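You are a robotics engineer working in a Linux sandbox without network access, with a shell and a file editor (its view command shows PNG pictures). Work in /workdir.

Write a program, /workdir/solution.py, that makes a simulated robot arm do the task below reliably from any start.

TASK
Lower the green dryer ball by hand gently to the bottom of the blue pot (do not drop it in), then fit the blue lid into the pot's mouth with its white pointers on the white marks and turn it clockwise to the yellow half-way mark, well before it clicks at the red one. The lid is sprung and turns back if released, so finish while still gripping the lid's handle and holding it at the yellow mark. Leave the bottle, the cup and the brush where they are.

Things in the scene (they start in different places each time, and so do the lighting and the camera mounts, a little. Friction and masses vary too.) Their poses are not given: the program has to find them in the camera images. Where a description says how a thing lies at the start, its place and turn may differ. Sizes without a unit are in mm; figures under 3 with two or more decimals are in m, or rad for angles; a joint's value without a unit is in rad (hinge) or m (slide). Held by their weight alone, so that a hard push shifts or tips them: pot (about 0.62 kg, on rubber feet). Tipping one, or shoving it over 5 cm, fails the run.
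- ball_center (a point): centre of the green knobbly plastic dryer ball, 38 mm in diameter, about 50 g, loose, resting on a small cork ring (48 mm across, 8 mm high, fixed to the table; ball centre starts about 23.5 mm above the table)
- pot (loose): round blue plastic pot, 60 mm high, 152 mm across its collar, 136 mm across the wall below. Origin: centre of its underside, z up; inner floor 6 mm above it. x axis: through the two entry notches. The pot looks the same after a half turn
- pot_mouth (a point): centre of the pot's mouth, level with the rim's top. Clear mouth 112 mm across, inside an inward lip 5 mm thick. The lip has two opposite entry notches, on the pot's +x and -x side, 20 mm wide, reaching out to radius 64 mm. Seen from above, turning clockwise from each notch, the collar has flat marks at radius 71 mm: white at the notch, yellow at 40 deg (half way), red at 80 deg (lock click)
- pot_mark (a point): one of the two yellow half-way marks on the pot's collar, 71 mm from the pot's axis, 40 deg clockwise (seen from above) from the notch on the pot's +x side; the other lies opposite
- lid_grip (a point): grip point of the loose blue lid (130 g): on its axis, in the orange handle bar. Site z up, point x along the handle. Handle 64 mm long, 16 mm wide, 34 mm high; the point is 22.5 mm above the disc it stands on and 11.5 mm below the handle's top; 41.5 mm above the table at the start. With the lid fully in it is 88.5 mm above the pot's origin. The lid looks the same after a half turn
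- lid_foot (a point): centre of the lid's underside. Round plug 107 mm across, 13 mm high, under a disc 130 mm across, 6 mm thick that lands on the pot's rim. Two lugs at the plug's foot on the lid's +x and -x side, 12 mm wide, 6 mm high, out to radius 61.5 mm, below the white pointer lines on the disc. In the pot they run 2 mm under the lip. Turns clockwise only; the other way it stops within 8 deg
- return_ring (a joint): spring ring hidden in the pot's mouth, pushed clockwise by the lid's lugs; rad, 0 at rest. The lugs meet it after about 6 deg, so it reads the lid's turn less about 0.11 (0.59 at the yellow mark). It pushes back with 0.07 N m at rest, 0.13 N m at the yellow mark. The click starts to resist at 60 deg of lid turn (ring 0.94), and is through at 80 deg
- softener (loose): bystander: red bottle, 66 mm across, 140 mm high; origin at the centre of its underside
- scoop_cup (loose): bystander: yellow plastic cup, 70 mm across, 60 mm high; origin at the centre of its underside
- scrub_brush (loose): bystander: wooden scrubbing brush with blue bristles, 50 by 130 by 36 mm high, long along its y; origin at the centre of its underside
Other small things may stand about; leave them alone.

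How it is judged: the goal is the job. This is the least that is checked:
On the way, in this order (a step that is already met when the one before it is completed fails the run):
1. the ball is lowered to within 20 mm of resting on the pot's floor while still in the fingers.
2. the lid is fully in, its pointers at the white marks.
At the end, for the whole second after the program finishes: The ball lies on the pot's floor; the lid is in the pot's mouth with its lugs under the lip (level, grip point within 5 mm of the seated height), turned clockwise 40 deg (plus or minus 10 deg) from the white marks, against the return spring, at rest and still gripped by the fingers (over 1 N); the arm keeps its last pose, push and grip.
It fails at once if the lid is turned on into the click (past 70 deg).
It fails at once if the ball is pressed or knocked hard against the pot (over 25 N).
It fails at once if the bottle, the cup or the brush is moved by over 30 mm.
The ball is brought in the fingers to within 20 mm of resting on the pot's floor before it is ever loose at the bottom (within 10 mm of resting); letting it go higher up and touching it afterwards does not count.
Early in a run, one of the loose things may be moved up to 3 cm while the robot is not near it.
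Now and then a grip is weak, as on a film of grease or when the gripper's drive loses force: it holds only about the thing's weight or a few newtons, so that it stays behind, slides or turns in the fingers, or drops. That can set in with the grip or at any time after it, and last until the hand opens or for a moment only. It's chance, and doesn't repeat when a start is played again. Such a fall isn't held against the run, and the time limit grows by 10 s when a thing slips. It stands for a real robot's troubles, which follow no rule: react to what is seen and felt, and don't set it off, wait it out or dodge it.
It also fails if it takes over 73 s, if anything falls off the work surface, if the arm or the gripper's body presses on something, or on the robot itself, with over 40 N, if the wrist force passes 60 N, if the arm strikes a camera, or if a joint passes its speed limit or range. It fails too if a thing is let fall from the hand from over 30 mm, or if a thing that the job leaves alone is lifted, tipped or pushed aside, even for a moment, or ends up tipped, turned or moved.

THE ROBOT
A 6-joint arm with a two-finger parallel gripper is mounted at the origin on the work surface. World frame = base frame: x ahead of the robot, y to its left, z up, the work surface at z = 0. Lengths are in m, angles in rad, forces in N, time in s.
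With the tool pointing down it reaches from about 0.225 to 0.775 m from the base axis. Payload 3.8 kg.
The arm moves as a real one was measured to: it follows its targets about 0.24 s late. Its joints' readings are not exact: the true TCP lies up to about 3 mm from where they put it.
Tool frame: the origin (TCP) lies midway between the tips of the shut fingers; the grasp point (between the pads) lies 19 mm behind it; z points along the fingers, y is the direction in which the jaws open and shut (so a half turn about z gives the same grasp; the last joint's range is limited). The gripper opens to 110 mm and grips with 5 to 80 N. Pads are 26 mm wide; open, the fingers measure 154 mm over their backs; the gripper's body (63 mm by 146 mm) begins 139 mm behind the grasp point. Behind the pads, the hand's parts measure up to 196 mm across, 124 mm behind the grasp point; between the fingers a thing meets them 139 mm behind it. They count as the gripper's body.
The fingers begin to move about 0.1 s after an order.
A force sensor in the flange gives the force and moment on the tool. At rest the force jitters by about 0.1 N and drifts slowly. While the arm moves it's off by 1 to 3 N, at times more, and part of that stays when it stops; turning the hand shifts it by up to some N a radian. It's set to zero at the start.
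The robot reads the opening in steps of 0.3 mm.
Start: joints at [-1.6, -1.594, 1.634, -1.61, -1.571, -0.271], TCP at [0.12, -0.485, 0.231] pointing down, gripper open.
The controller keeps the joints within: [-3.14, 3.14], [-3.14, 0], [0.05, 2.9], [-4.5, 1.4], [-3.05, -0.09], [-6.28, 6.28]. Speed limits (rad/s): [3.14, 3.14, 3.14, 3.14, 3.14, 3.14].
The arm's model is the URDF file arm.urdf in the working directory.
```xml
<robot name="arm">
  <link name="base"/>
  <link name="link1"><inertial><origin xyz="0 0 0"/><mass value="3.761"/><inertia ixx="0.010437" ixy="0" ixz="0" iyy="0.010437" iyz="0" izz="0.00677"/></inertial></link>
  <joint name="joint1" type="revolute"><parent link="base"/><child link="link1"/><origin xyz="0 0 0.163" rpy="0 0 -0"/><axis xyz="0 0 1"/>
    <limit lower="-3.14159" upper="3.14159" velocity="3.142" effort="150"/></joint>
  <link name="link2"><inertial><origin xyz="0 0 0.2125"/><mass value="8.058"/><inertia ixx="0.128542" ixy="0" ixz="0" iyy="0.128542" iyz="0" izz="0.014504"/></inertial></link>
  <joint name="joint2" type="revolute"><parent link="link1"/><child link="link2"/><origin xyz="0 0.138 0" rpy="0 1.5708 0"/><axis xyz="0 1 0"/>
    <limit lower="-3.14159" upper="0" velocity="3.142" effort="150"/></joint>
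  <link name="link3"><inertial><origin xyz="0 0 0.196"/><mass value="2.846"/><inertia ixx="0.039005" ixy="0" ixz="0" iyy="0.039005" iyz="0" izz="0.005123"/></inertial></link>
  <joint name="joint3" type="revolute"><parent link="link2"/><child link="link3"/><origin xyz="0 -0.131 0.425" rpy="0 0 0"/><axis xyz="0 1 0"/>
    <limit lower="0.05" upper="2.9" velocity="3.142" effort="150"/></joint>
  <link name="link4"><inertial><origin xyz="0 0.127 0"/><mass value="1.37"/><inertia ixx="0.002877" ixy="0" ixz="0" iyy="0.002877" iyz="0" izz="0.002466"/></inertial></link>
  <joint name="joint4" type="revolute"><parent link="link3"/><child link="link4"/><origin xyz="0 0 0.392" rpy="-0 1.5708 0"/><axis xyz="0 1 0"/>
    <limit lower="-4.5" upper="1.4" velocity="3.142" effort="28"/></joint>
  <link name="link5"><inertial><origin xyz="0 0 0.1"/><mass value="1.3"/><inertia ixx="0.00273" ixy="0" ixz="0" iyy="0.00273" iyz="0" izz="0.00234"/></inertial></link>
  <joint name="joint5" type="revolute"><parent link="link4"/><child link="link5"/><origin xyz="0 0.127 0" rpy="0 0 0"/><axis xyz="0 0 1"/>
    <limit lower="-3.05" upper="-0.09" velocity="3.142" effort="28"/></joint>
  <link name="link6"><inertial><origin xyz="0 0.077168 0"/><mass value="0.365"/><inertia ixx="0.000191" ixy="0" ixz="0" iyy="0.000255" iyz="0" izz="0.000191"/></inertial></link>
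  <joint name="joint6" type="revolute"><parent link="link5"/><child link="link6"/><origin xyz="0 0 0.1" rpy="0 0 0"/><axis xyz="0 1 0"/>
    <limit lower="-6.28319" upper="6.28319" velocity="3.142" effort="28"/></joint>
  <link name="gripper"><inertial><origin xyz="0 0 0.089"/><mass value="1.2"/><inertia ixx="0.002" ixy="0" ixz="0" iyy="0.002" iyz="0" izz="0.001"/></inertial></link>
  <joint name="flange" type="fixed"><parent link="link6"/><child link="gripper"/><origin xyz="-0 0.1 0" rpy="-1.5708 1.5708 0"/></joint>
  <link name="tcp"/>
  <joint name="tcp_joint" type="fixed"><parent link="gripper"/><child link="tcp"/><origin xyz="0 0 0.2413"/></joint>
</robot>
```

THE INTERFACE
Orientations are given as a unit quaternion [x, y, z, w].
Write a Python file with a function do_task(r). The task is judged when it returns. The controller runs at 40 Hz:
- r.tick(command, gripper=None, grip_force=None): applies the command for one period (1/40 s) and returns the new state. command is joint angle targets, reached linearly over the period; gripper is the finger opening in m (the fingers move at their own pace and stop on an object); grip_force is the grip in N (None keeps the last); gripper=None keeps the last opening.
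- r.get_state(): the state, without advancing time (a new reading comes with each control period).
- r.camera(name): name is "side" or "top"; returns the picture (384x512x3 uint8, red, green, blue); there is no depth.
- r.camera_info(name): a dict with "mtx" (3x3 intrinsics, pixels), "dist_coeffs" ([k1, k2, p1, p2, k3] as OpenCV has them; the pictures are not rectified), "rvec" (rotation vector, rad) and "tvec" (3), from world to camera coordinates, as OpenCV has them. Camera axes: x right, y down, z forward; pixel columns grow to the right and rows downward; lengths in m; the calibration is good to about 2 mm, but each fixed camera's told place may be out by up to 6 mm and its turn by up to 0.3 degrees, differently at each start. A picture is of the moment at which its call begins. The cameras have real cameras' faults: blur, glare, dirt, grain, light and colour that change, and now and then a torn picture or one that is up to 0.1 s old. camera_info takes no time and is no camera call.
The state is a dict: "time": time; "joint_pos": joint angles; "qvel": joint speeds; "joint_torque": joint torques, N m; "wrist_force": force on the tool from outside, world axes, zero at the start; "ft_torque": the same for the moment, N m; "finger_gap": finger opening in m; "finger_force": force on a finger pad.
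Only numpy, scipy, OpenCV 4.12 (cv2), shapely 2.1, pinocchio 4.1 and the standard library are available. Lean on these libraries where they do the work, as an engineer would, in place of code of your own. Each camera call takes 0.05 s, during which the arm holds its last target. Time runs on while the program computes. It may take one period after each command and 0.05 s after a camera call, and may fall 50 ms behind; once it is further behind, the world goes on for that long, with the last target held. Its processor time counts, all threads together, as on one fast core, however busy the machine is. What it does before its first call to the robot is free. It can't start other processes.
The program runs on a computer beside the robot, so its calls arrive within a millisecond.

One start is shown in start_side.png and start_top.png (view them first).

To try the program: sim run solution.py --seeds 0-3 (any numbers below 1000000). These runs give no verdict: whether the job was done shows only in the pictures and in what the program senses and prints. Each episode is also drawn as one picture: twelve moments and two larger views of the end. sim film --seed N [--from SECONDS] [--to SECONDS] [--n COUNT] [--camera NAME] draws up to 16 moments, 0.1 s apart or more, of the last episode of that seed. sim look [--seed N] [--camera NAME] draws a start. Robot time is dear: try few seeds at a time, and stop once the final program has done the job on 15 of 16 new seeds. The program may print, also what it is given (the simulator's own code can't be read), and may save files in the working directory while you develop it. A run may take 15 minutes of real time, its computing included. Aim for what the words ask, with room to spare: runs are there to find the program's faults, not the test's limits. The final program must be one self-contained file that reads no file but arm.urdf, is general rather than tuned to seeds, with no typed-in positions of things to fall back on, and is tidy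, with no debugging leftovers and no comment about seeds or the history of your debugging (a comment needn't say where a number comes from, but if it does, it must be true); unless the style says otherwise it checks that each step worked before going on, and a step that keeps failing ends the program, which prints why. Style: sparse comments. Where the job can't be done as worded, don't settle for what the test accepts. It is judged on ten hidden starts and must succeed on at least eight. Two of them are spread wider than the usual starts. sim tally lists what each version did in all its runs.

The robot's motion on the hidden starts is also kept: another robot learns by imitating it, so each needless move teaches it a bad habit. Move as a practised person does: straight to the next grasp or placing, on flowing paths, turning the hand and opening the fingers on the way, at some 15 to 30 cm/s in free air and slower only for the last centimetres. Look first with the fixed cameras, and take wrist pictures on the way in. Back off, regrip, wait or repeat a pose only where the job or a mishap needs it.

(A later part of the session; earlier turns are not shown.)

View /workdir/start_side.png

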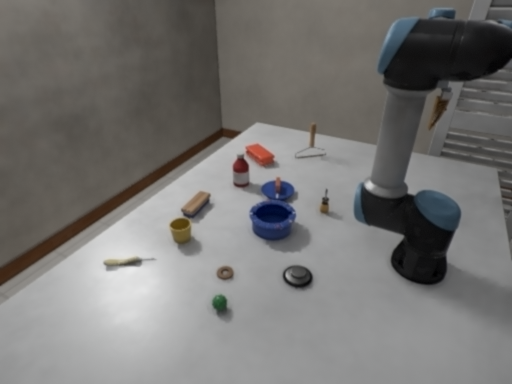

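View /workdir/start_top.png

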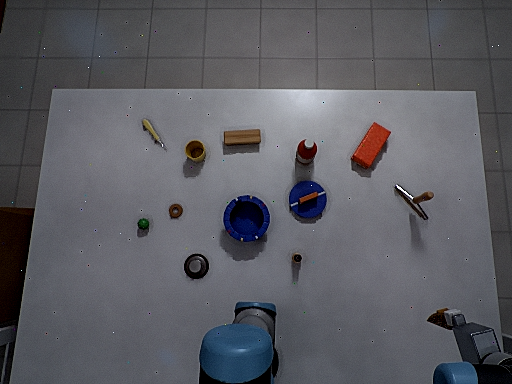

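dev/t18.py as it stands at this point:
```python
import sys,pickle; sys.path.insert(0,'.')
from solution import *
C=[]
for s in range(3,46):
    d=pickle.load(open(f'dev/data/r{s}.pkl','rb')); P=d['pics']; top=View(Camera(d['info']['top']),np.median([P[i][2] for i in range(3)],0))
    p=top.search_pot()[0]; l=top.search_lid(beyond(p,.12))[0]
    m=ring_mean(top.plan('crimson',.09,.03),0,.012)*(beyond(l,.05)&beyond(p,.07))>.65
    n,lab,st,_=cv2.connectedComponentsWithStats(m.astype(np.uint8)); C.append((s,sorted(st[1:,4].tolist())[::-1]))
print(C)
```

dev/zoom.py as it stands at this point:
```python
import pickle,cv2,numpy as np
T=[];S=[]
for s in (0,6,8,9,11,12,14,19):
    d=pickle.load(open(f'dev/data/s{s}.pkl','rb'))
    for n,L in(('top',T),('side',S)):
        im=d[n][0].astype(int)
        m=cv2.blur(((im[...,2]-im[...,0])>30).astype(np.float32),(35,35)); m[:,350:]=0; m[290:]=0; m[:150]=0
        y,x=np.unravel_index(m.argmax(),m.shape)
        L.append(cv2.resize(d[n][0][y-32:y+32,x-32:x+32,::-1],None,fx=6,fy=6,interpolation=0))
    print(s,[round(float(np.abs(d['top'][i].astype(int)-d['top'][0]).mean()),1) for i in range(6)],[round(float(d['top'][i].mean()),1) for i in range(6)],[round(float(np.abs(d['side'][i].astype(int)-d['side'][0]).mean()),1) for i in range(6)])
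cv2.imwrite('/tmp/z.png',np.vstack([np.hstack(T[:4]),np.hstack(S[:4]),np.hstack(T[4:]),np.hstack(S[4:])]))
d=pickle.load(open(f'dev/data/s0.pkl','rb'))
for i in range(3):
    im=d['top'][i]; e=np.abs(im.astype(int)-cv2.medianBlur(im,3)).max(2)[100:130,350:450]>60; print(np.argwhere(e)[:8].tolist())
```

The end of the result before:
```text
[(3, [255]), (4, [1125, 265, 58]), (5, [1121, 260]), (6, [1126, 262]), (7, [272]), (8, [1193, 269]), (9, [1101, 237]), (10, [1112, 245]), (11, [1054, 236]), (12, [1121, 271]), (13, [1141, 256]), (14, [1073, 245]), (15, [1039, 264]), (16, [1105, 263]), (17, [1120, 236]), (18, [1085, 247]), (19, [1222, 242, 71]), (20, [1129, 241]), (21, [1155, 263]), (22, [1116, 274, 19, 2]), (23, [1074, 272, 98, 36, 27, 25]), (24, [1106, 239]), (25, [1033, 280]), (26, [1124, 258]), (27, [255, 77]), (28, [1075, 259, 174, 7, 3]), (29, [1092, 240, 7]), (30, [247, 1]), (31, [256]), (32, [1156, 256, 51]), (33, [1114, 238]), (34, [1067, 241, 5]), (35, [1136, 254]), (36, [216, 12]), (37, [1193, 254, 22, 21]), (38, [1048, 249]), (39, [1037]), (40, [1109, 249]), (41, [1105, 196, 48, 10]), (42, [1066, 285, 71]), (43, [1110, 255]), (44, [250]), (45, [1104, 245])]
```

```bash
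cd /workdir && cat >> dev/t18.py <<'E'
T=[]
for s in (4,23,28,42,39,41):
    d=pickle.load(open(f'dev/data/r{s}.pkl','rb')); P=d['pics']; top=View(Camera(d['info']['top']),np.median([P[i][2] for i in range(3)],0))
    p=top.search_pot()[0]; l=top.search_lid(beyond(p,.12))[0]
    m=ring_mean(top.plan('crimson',.09,.03),0,.012)*(beyond(l,.05)&beyond(p,.07))>.65
    im=np.clip(sample(top.rgb,top.camera.project(at(TABLE,.09)))*170,0,255).astype(np.uint8)[...,::-1].copy()
    cv2.drawContours(im,cv2.findContours(m.astype(np.uint8),0,1)[0],-1,(0,255,0)); T.append(im[::-1,::-1])
cv2.imwrite('/tmp/z.png',np.vstack([np.hstack(T[i:i+3]) for i in (0,3)]))
E
python3 dev/t18.py >/dev/null
```

View /tmp/z.png

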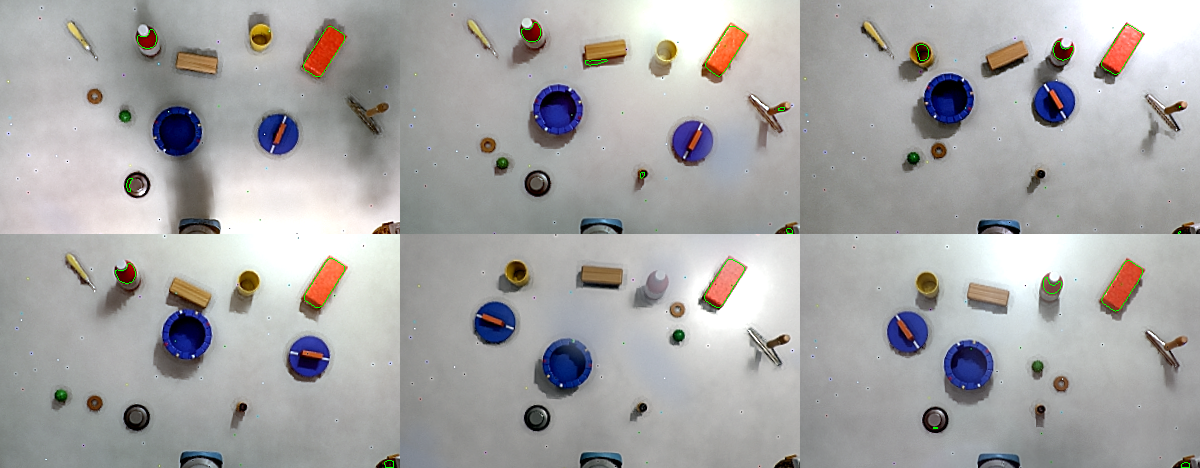

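```bash
cd /workdir && time sim run solution.py --seeds 100-107 2>&1 | tee dev/final1.log
```

```text
seed 100: ran (20.21 s, 0.13 s of it while the program computed)
  peaks (forces smoothed over 0.04 s; joint_speed as a share of its limit): {'wrist_N': 7.27, 'joint_speed': 0.3}
  printed:
      3.8 s: ball: the grip is weak
      8.7 s: ball set down in the pot
     15.1 s: a lug caught under the notch
     16.7 s: lid in at the white marks
     18.9 s: done: holding the lid at the yellow mark
seed 101: ran (20.41 s, 0.16 s of it while the program computed)
  peaks (forces smoothed over 0.04 s; joint_speed as a share of its limit): {'wrist_N': 5.36, 'joint_speed': 0.48}
  printed:
      8.7 s: ball set down in the pot
     16.2 s: lid in at the white marks
     16.2 s: lid: the grip is weak, gripping afresh at the white marks
     19.1 s: done: holding the lid at the yellow mark
seed 102: ran (20.1 s, 0.12 s of it while the program computed)
  peaks (forces smoothed over 0.04 s; joint_speed as a share of its limit): {'wrist_N': 5.05, 'joint_speed': 0.57}
  printed:
      9.2 s: ball set down in the pot
     16.6 s: lid in at the white marks
     18.8 s: done: holding the lid at the yellow mark
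seed 103: ran (21.95 s, 0.12 s of it while the program computed)
  peaks (forces smoothed over 0.04 s; joint_speed as a share of its limit): {'wrist_N': 6.5, 'joint_speed': 0.19}
  printed:
      8.2 s: ball set down in the pot
     18.4 s: lid in at the white marks
     20.6 s: done: holding the lid at the yellow mark
seed 104: ran (18.43 s, 0.13 s of it while the program computed)
  peaks (forces smoothed over 0.04 s; joint_speed as a share of its limit): {'wrist_N': 7.45, 'joint_speed': 0.28}
  printed:
      7.5 s: ball set down in the pot
     14.9 s: lid in at the white marks
     17.1 s: done: holding the lid at the yellow mark
seed 105: ran (21.85 s, 0.12 s of it while the program computed)
  peaks (forces smoothed over 0.04 s; joint_speed as a share of its limit): {'wrist_N': 6.82, 'joint_speed': 0.23}
  printed:
      8.6 s: ball set down in the pot
     18.4 s: lid in at the white marks
     20.6 s: done: holding the lid at the yellow mark
seed 106: ran (19.42 s, 0.12 s of it while the program computed)
  peaks (forces smoothed over 0.04 s; joint_speed as a share of its limit): {'wrist_N': 7.55, 'joint_speed': 0.33}
  printed:
      7.2 s: ball set down in the pot
     10.4 s: lid: the grip is weak
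     15.9 s: lid in at the white marks
     18.1 s: done: holding the lid at the yellow mark
seed 107: ran (20.2 s, 0.15 s of it while the program computed)
  peaks (forces smoothed over 0.04 s; joint_speed as a share of its limit): {'wrist_N': 8.22, 'joint_speed': 0.48}
  printed:
      9.4 s: ball set down in the pot
     16.7 s: lid in at the white marks
     18.9 s: done: holding the lid at the yellow mark
seed 100 drawn, picture: /workdir/pics/film_81_100.png
seed 101 drawn, picture: /workdir/pics/film_81_101.png
seed 102 drawn, picture: /workdir/pics/film_81_102.png
seed 103 drawn, picture: /workdir/pics/film_81_103.png
seed 104 drawn, picture: /workdir/pics/film_81_104.png
seed 105 drawn, picture: /workdir/pics/film_81_105.png
seed 106 drawn, picture: /workdir/pics/film_81_106.png
seed 107 drawn, picture: /workdir/pics/film_81_107.png
8 run

real	1m16.256s
user	0m0.031s
sys	0m0.015s
```

View /workdir/pics/film_81_101.png

```bash
cd /workdir && sim tally | tail -3; python3 -c "
import cv2; print(cv2.imread('pics/film_81_101.png').shape)"
```

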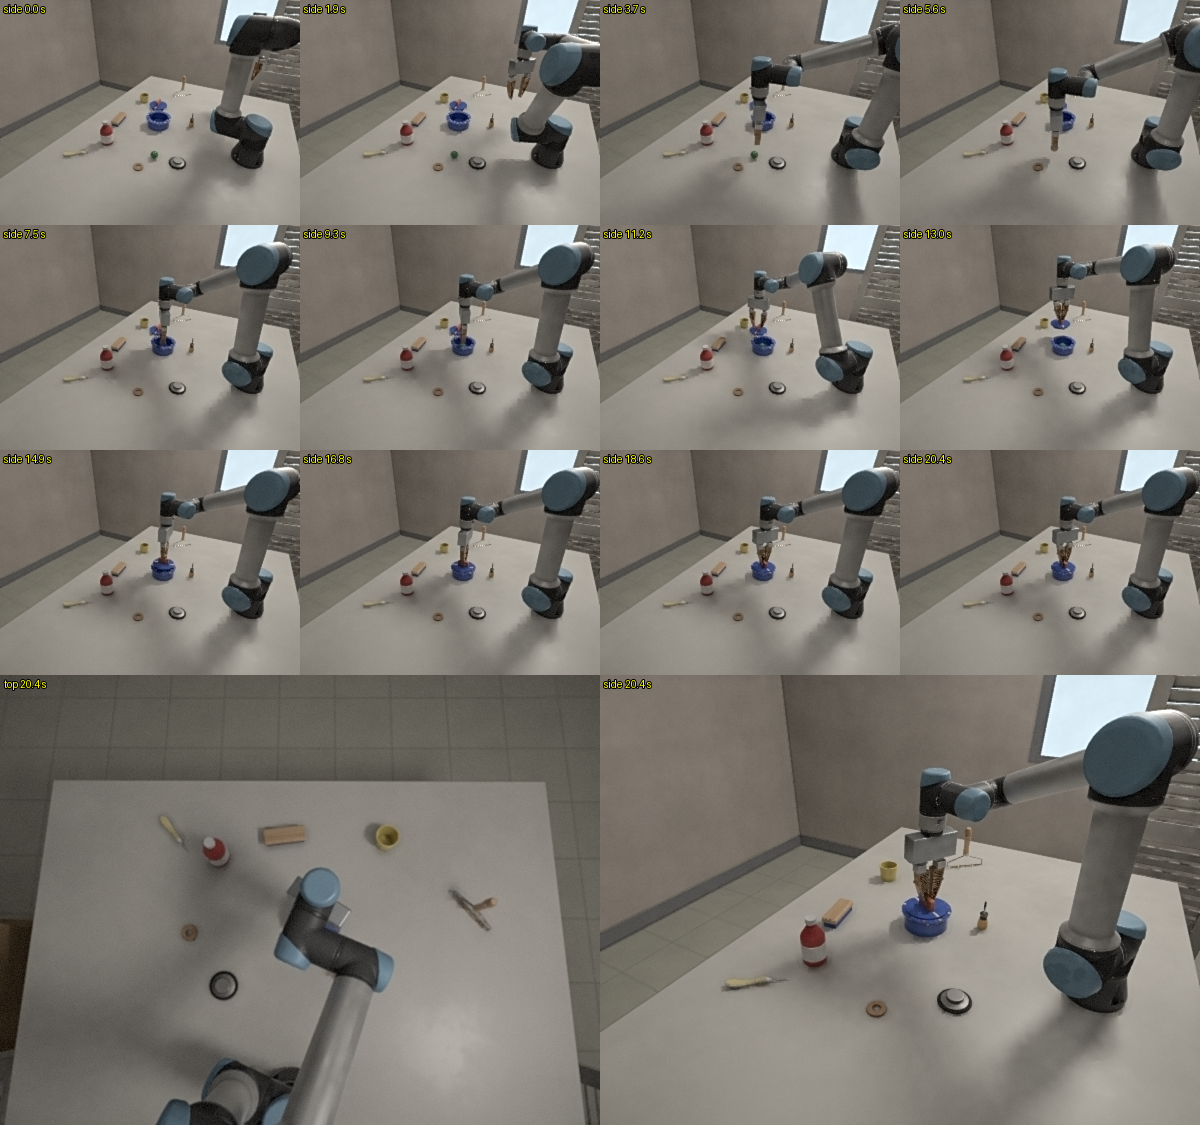

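```text
version 21, dev/_run.py: 1 runs, on seeds 44; peak wrist force 11 N, highest fall 0 mm, largest shift of a thing to be left alone 0 mm
version 22, dev/_run.py: 2 runs, on seeds 40,45; peak wrist force 18 N, highest fall 29 mm, largest shift of a thing to be left alone 0 mm
version 23, solution.py as it stands: 8 runs, on seeds 100-107; peak wrist force 8 N, highest fall 0 mm, largest shift of a thing to be left alone 0 mm
(1125, 1200, 3)
```

```bash
cd /workdir && sim run solution.py --seeds 108-115 2>&1 | tee dev/final2.log; sim tally | tail -1
cat > dev/zoom.py <<'E'
import sys,glob,cv2,numpy as np
T=[]
for s in sys.argv[1:]:
    f=sorted(glob.glob(f'pics/film_*_{s}.png'),key=lambda p:int(p.split('_')[1]))[-1]
    im=cv2.imread(f)[675:,600:]
    b,g,r=cv2.split(im.astype(np.float32)); m=cv2.blur((((b-np.maximum(r,g))/(b+g+r+30))>0.13).astype(np.float32),(41,31))
    y,x=np.unravel_index(m.argmax(),m.shape)
    c=cv2.getRectSubPix(im,(90,76),(float(x),float(y)-8))
    c=cv2.resize(c,None,fx=4.4,fy=4.4,interpolation=cv2.INTER_CUBIC)
    c=np.clip(c*(170/np.percentile(c,75)),0,255).astype(np.uint8)
    cv2.putText(c,s,(5,22),0,.7,(0,0,0),2); T.append(c)
while len(T)%4: T.append(T[0]*0)
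cv2.imwrite('/tmp/z.png',np.vstack([np.hstack(T[i:i+4]) for i in range(0,len(T),4)]))
E
python3 dev/zoom.py $(seq 100 115)
```

View /tmp/z.png

```text
seed 108: ran (22.61 s, 0.13 s of it while the program computed)
  peaks (forces smoothed over 0.04 s; joint_speed as a share of its limit): {'wrist_N': 7.62, 'joint_speed': 0.41}
  printed:
      5.3 s: ball: the grip is weak
     11.2 s: ball set down in the pot
     19.1 s: lid in at the white marks
     21.3 s: done: holding the lid at the yellow mark
seed 109: ran (18.29 s, 0.12 s of it while the program computed)
  peaks (forces smoothed over 0.04 s; joint_speed as a share of its limit): {'wrist_N': 9.39, 'joint_speed': 0.33}
  printed:
      7.4 s: ball set down in the pot
     14.8 s: lid in at the white marks
     17.0 s: done: holding the lid at the yellow mark
seed 110: ran (18.87 s, 0.1 s of it while the program computed)
  peaks (forces smoothed over 0.04 s; joint_speed as a share of its limit): {'wrist_N': 8.46, 'joint_speed': 0.33}
  printed:
      7.8 s: ball set down in the pot
     15.4 s: lid in at the white marks
     17.6 s: done: holding the lid at the yellow mark
seed 111: ran (18.8 s, 0.12 s of it while the program computed)
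  peaks (forces smoothed over 0.04 s; joint_speed as a share of its limit): {'wrist_N': 5.98, 'joint_speed': 0.38}
  printed:
      7.2 s: ball set down in the pot
     15.3 s: lid in at the white marks
     17.5 s: done: holding the lid at the yellow mark
seed 112: ran (19.46 s, 0.13 s of it while the program computed)
  peaks (forces smoothed over 0.04 s; joint_speed as a share of its limit): {'wrist_N': 5.95, 'joint_speed': 0.5}
  printed:
      8.1 s: ball set down in the pot
     14.1 s: the lid caught on the rim
     16.0 s: lid in at the white marks
     18.2 s: done: holding the lid at the yellow mark
seed 113: ran (19.42 s, 0.15 s of it while the program computed)
  peaks (forces smoothed over 0.04 s; joint_speed as a share of its limit): {'wrist_N': 7.23, 'joint_speed': 0.4}
  printed:
      8.0 s: ball set down in the pot
     15.9 s: lid in at the white marks
     18.1 s: done: holding the lid at the yellow mark
seed 114: ran (19.81 s, 0.13 s of it while the program computed)
  peaks (forces smoothed over 0.04 s; joint_speed as a share of its limit): {'wrist_N': 7.4, 'joint_speed': 0.37}
  printed:
      8.0 s: ball set down in the pot
     16.3 s: lid in at the white marks
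     18.5 s: done: holding the lid at the yellow mark
seed 115: ran (20.52 s, 0.12 s of it while the program computed)
  peaks (forces smoothed over 0.04 s; joint_speed as a share of its limit): {'wrist_N': 9.94, 'joint_speed': 0.27}
  printed:
      9.9 s: ball set down in the pot
     17.0 s: lid in at the white marks
     19.2 s: done: holding the lid at the yellow mark
seed 108 drawn, picture: /workdir/pics/film_89_108.png
seed 109 drawn, picture: /workdir/pics/film_89_109.png
seed 110 drawn, picture: /workdir/pics/film_89_110.png
seed 111 drawn, picture: /workdir/pics/film_89_111.png
seed 112 drawn, picture: /workdir/pics/film_89_112.png
seed 113 drawn, picture: /workdir/pics/film_89_113.png
seed 114 drawn, picture: /workdir/pics/film_89_114.png
seed 115 drawn, picture: /workdir/pics/film_89_115.png
8 run
version 23, solution.py as it stands: 16 runs, on seeds 100-115; peak wrist force 10 N, highest fall 0 mm, largest shift of a thing to be left alone 0 mm
```

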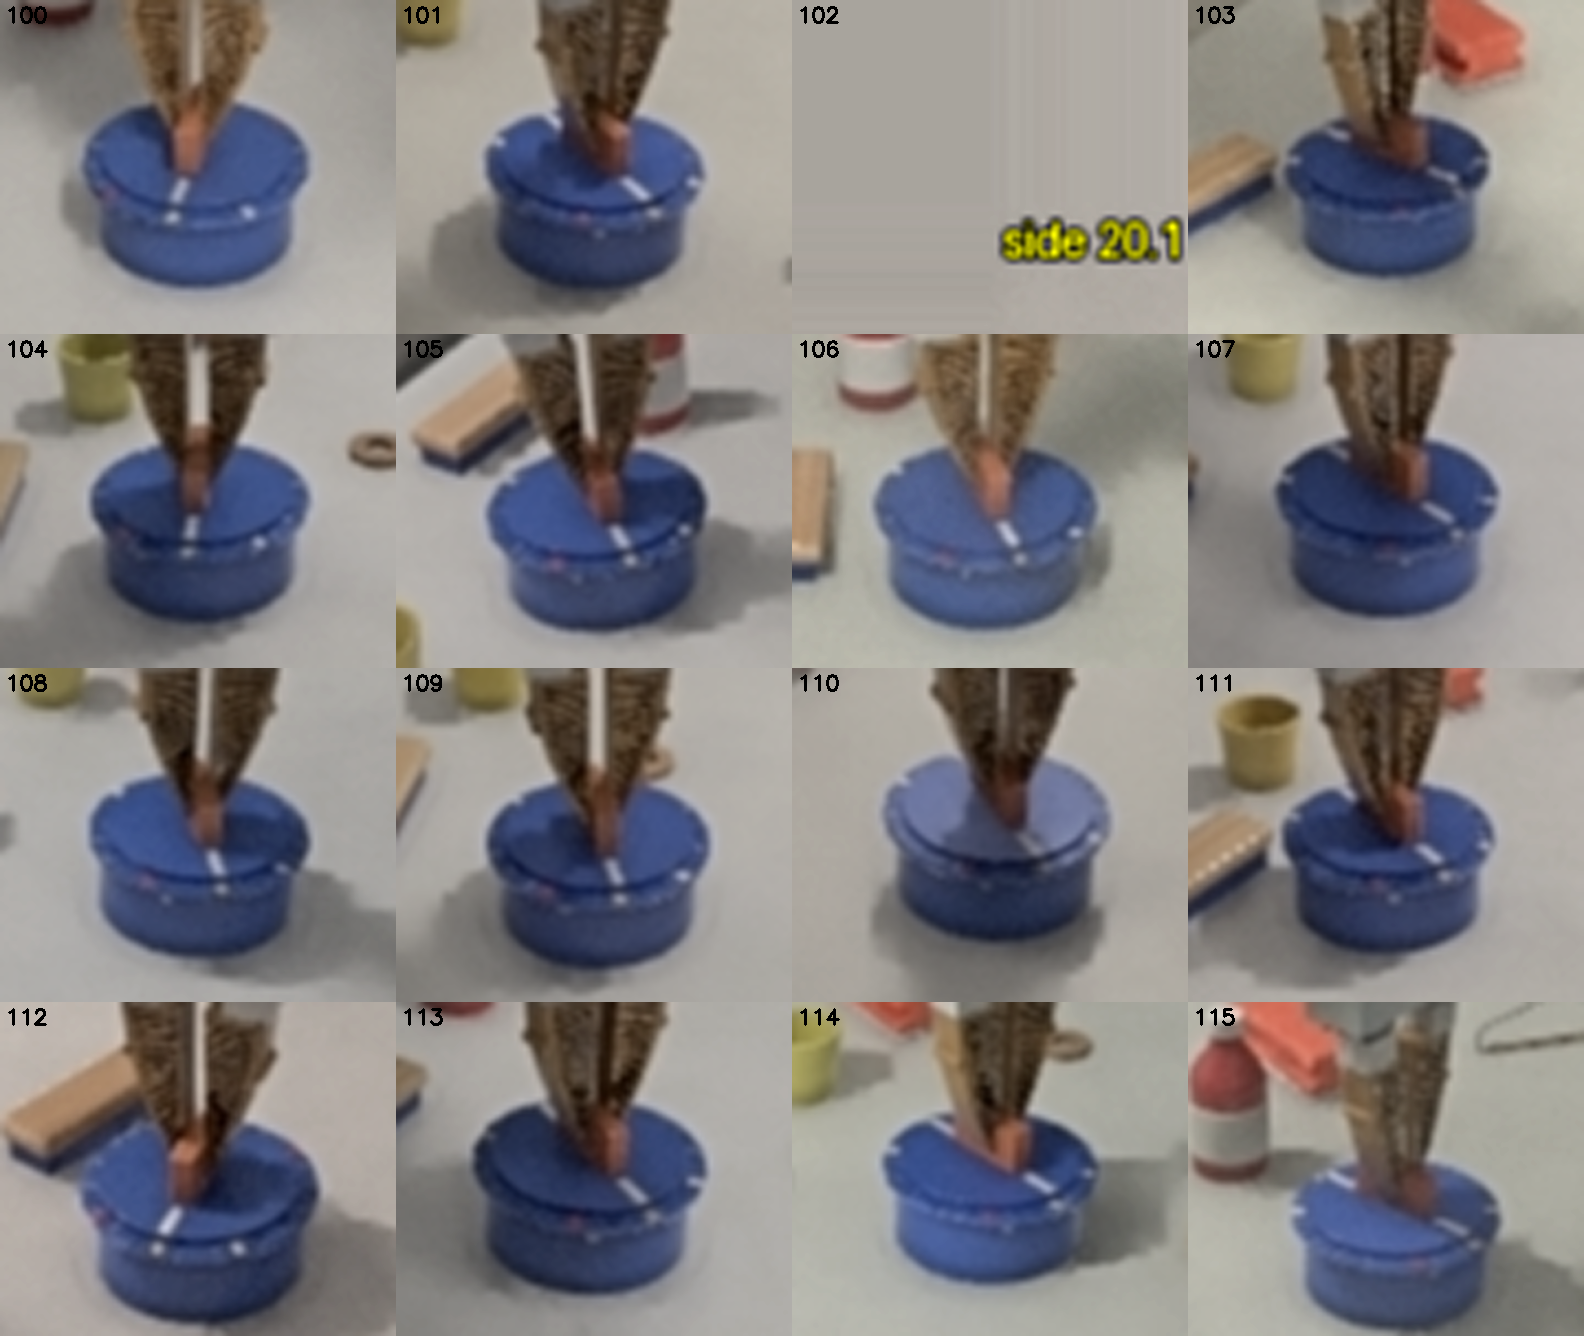

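View /workdir/pics/film_81_102.png

```bash
cd /workdir && python3 -m pyflakes solution.py 2>&1 | head; grep -n "#" solution.py; grep -n "open(\|print(" solution.py; sim tally | head -30; sim tally --help 2>&1 | head
```

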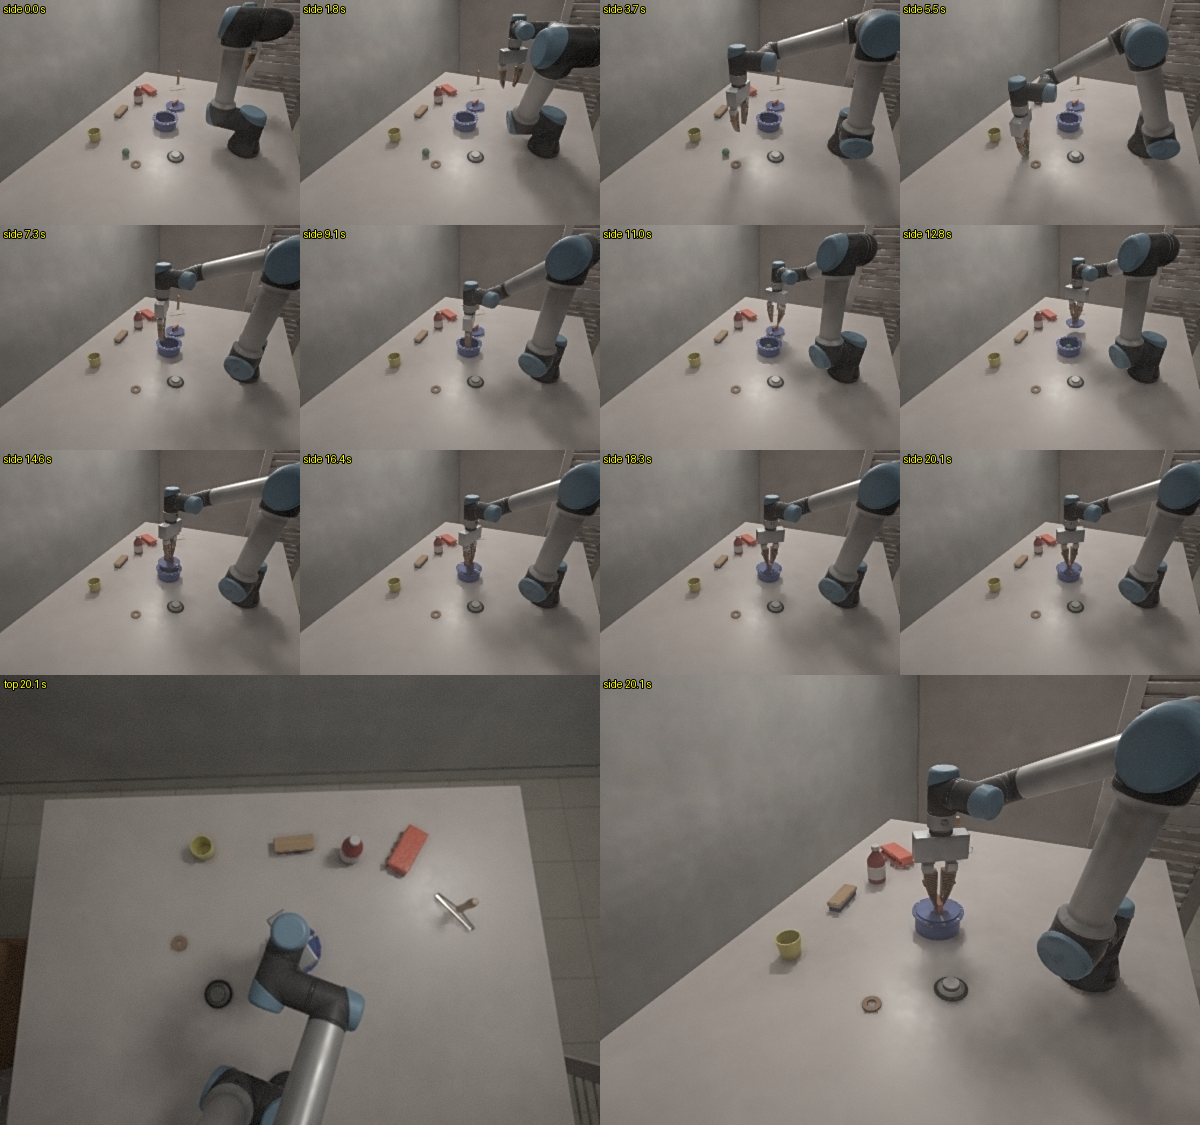

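```text
13:FAST, DOWN, NEAR = 0.27, 0.18, 0.06  # m/s
14:TURN_RATE, TWIST_RATE = 1.4, 0.6  # rad/s
16:BASE_BERTH = 0.31  # paths keep this far from the base's axis
21:TURN = np.radians(41)  # the yellow mark is at 40, and the pot tends to follow by about 1
23:OVER_LOW, OVER_BOTTLE = 0.105, 0.165  # heights at which a load passes over things
24:HOVER = 0.025  # of the lid's foot above the rim, for the last look
25:WRIST_HEIGHT = 0.3413  # from the TCP up to the last joint
26:LID_DROOP = 0.0015  # measured: the held lid looks this much lower than the arm puts it
27:FOOT_LEVER = 0.35  # measured: sensed moment per newton of sideways push on the lid's foot
64:# ---------------------------------------------------------------- vision
76:# A model is a union of convex solids; `z` is the height of its reference point.
207:            # Unknowns: the shift in the picture, and how much blur swells the outline.
242:        score = light + np.roll(light, 80) + np.roll(red, 160)  # in half degrees
256:        self.z = 0.0  # height of what it rests on
257:        self.side_offset = None  # where the side camera puts it, less xy
308:        # Only the far edge of the held lid will show, so range is taken from the pot's far edge too.
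358:            half = "far"  # its near edge runs into its shadow
413:        if np.linalg.norm(velocity) > 0.02 and abs(change @ ahead) > 0.008:  # an old picture
431:# ---------------------------------------------------------------- motion
491:        if self.periods_missed:  # they passed while a picture was taken
560:            zero = np.median(list(self.wrenches)[:-3], 0)  # the sensor's own zero wanders
593:# ---------------------------------------------------------------- the job
600:        self.grasp = None  # pose of the last grasp
601:        self.along = 0.0  # from the TCP to the middle of the held thing, along the pads
602:        self.lid_stand = None  # where the lid last stood flat
740:            # With the jaws along the side camera's line of sight, closing takes up its larger error.
755:            # A ball taken from its ring sits higher in the fingers, so feel on past the usual height.
817:        if shift @ unit(scene.sight_line) < -0.008 or np.linalg.norm(shift) > 0.015:  # sunk looks nearer
566:    def open(self, width):
612:        print(f"{self.arm.state['time']:5.1f} s: {text}")
709:            arm.open(RELEASE_OPENING if thing.z else grip.opening)
746:        arm.open(RELEASE_OPENING)
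876:            arm.open(LID_GRIP.opening)
885:        print(f"Stopped: {reason}")
versions 1-11: 61 runs
version 12, dev/_run.py: 1 runs, on seeds 35; peak wrist force 11 N, highest fall 65 mm, largest shift of a thing to be left alone 0 mm
version 13, dev/_run.py: 1 runs, on seeds 36; peak wrist force 26 N, highest fall 17 mm, largest shift of a thing to be left alone 0 mm
version 14, dev/_run.py: 1 runs, on seeds 37; peak wrist force 8 N, highest fall 0 mm, largest shift of a thing to be left alone 0 mm
version 15, dev/_run.py: 1 runs, on seeds 38; peak wrist force 9 N, highest fall 0 mm, largest shift of a thing to be left alone 0 mm
version 16, dev/_run.py: 1 runs, on seeds 39; peak wrist force 17 N, highest fall 1 mm, largest shift of a thing to be left alone 0 mm
version 17, dev/_run.py: 1 runs, on seeds 40; peak wrist force 42 N, highest fall 23 mm, largest shift of a thing to be left alone 16 mm
version 18, dev/_run.py: 1 runs, on seeds 41; peak wrist force 14 N, highest fall 2 mm, largest shift of a thing to be left alone 0 mm
version 19, dev/_run.py: 1 runs, on seeds 42; peak wrist force 15 N, highest fall 15 mm, largest shift of a thing to be left alone 0 mm
version 20, dev/_run.py: 1 runs, on seeds 43; peak wrist force 8 N, highest fall 0 mm, largest shift of a thing to be left alone 0 mm
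version 21, dev/_run.py: 1 runs, on seeds 44; peak wrist force 11 N, highest fall 0 mm, largest shift of a thing to be left alone 0 mm
version 22, dev/_run.py: 2 runs, on seeds 40,45; peak wrist force 18 N, highest fall 29 mm, largest shift of a thing to be left alone 0 mm
version 23, solution.py as it stands: 16 runs, on seeds 100-115; peak wrist force 10 N, highest fall 0 mm, largest shift of a thing to be left alone 0 mm
usage: sim tally [-h] [program]

positional arguments:
  program

options:
  -h, --help  show this help message and exit
```

```bash
cd /workdir && python3 - <<'E'
import glob,cv2,numpy as np
T=[]
for s in range(100,116):
    im=cv2.imread(glob.glob(f'pics/film_*_{s}.png')[0]); e=im[675:,600:]
    b,g,r=cv2.split(e.astype(np.float32)); m=cv2.blur((((b-np.maximum(r,g))/(b+g+r+30))>0.07).astype(np.float32),(41,31))
    y,x=np.unravel_index(m.argmax(),m.shape)
    def crop(src,x,y,w,k):
        c=cv2.resize(cv2.getRectSubPix(src,(w,w),(float(x),float(y))),(k,k),interpolation=cv2.INTER_CUBIC)
        return np.clip(c*(170/np.percentile(c,75)),0,255).astype(np.uint8)
    if s==102: cv2.imwrite('/tmp/z2.png',crop(e,x,y-8,80,480))
    c=np.hstack([crop(im[225:450,300*i:300*i+300],x/2,y/2-4,40,190) for i in (2,3)])
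    cv2.putText(c,str(s),(5,22),0,.7,(0,0,0),2); T.append(c)
cv2.imwrite('/tmp/z.png',np.vstack([np.hstack(T[i:i+4]) for i in range(0,16,4)]))
E
```

View /tmp/z.png

View /tmp/z2.png

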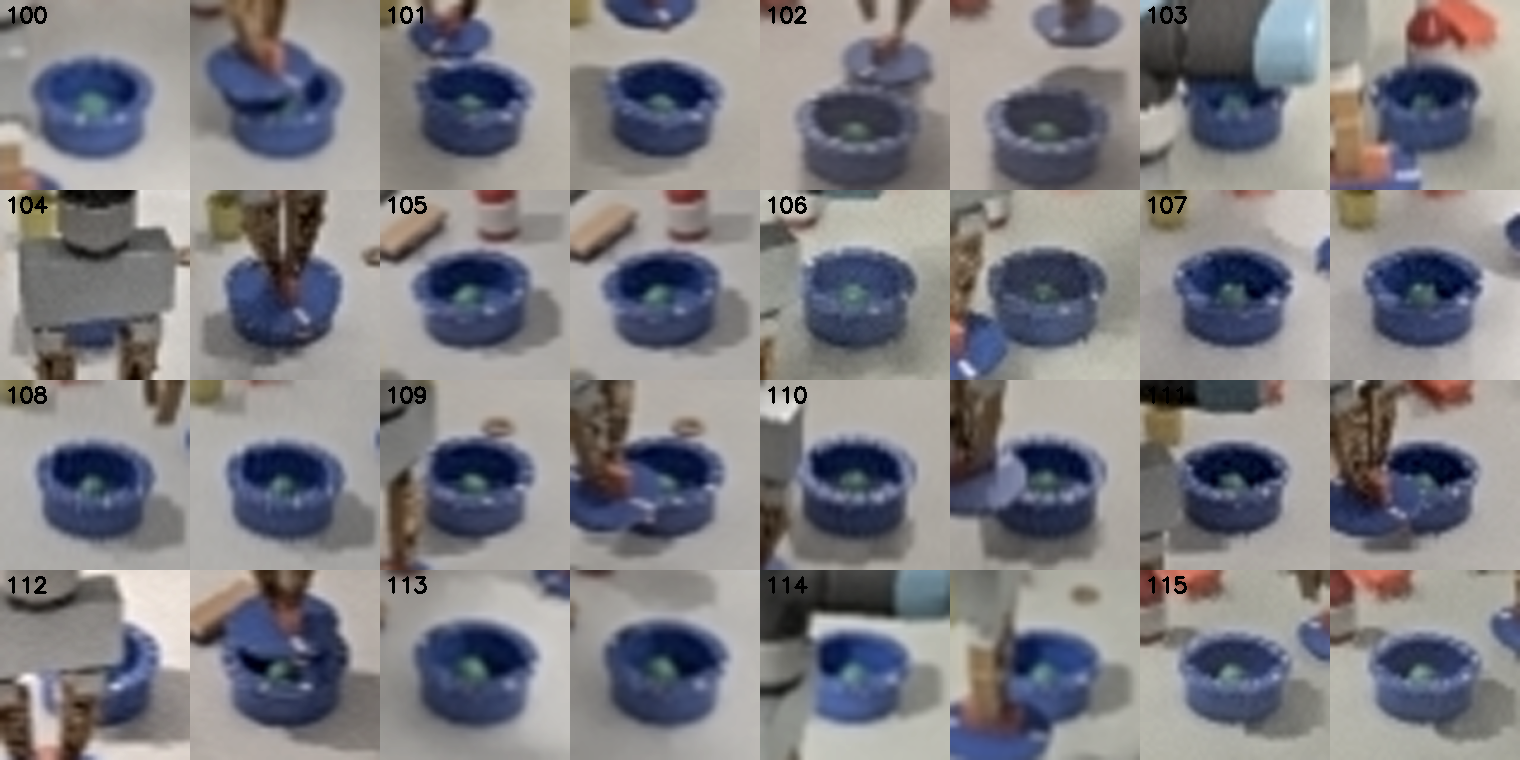

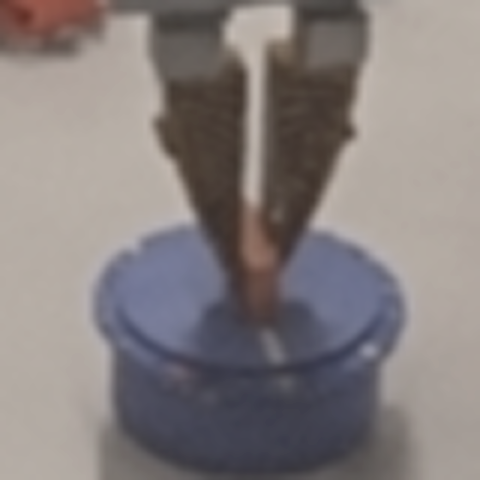

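```bash
cd /workdir && sim film --seed 104 --from 8.5 --to 11.5 --n 4 --camera top
```

```text
picture: /workdir/pics/part_0_104.png
```

View /workdir/pics/part_0_104.png

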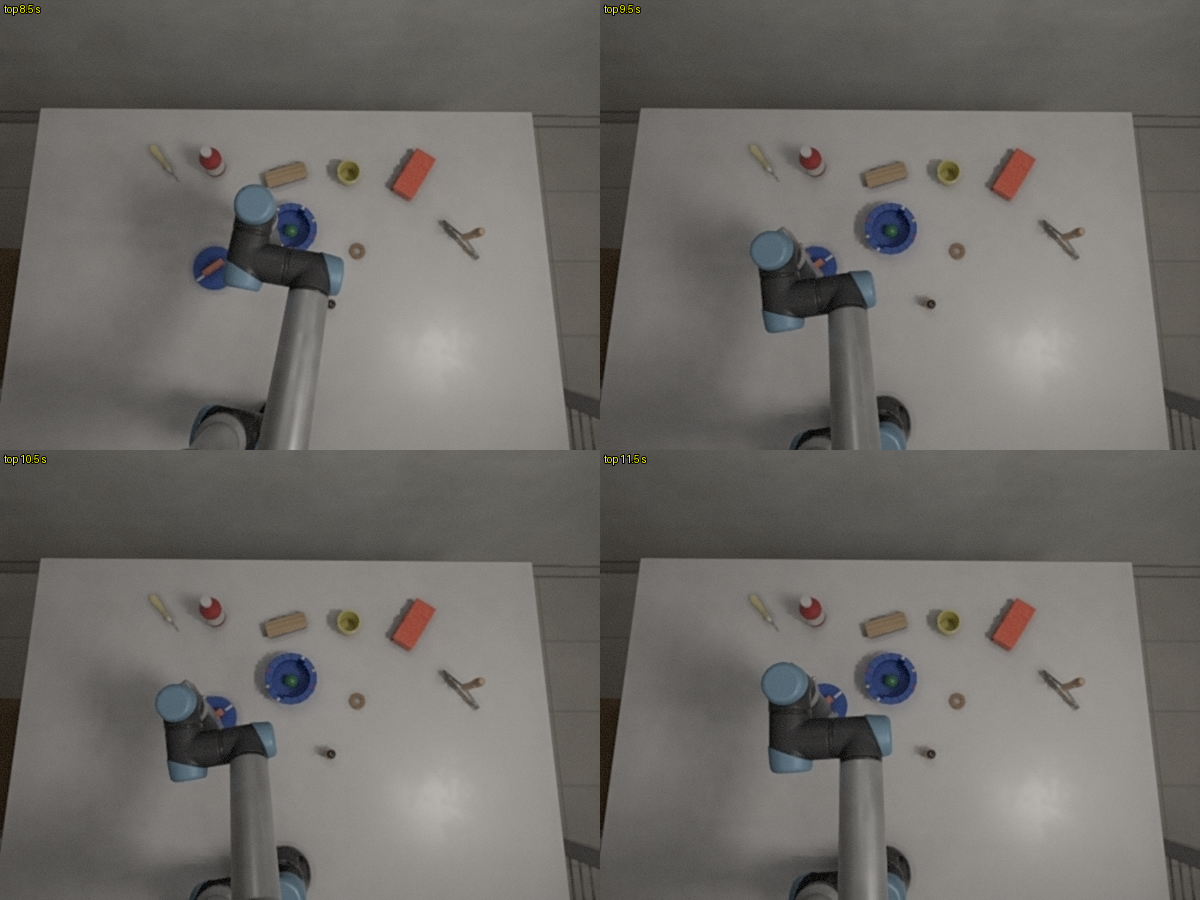

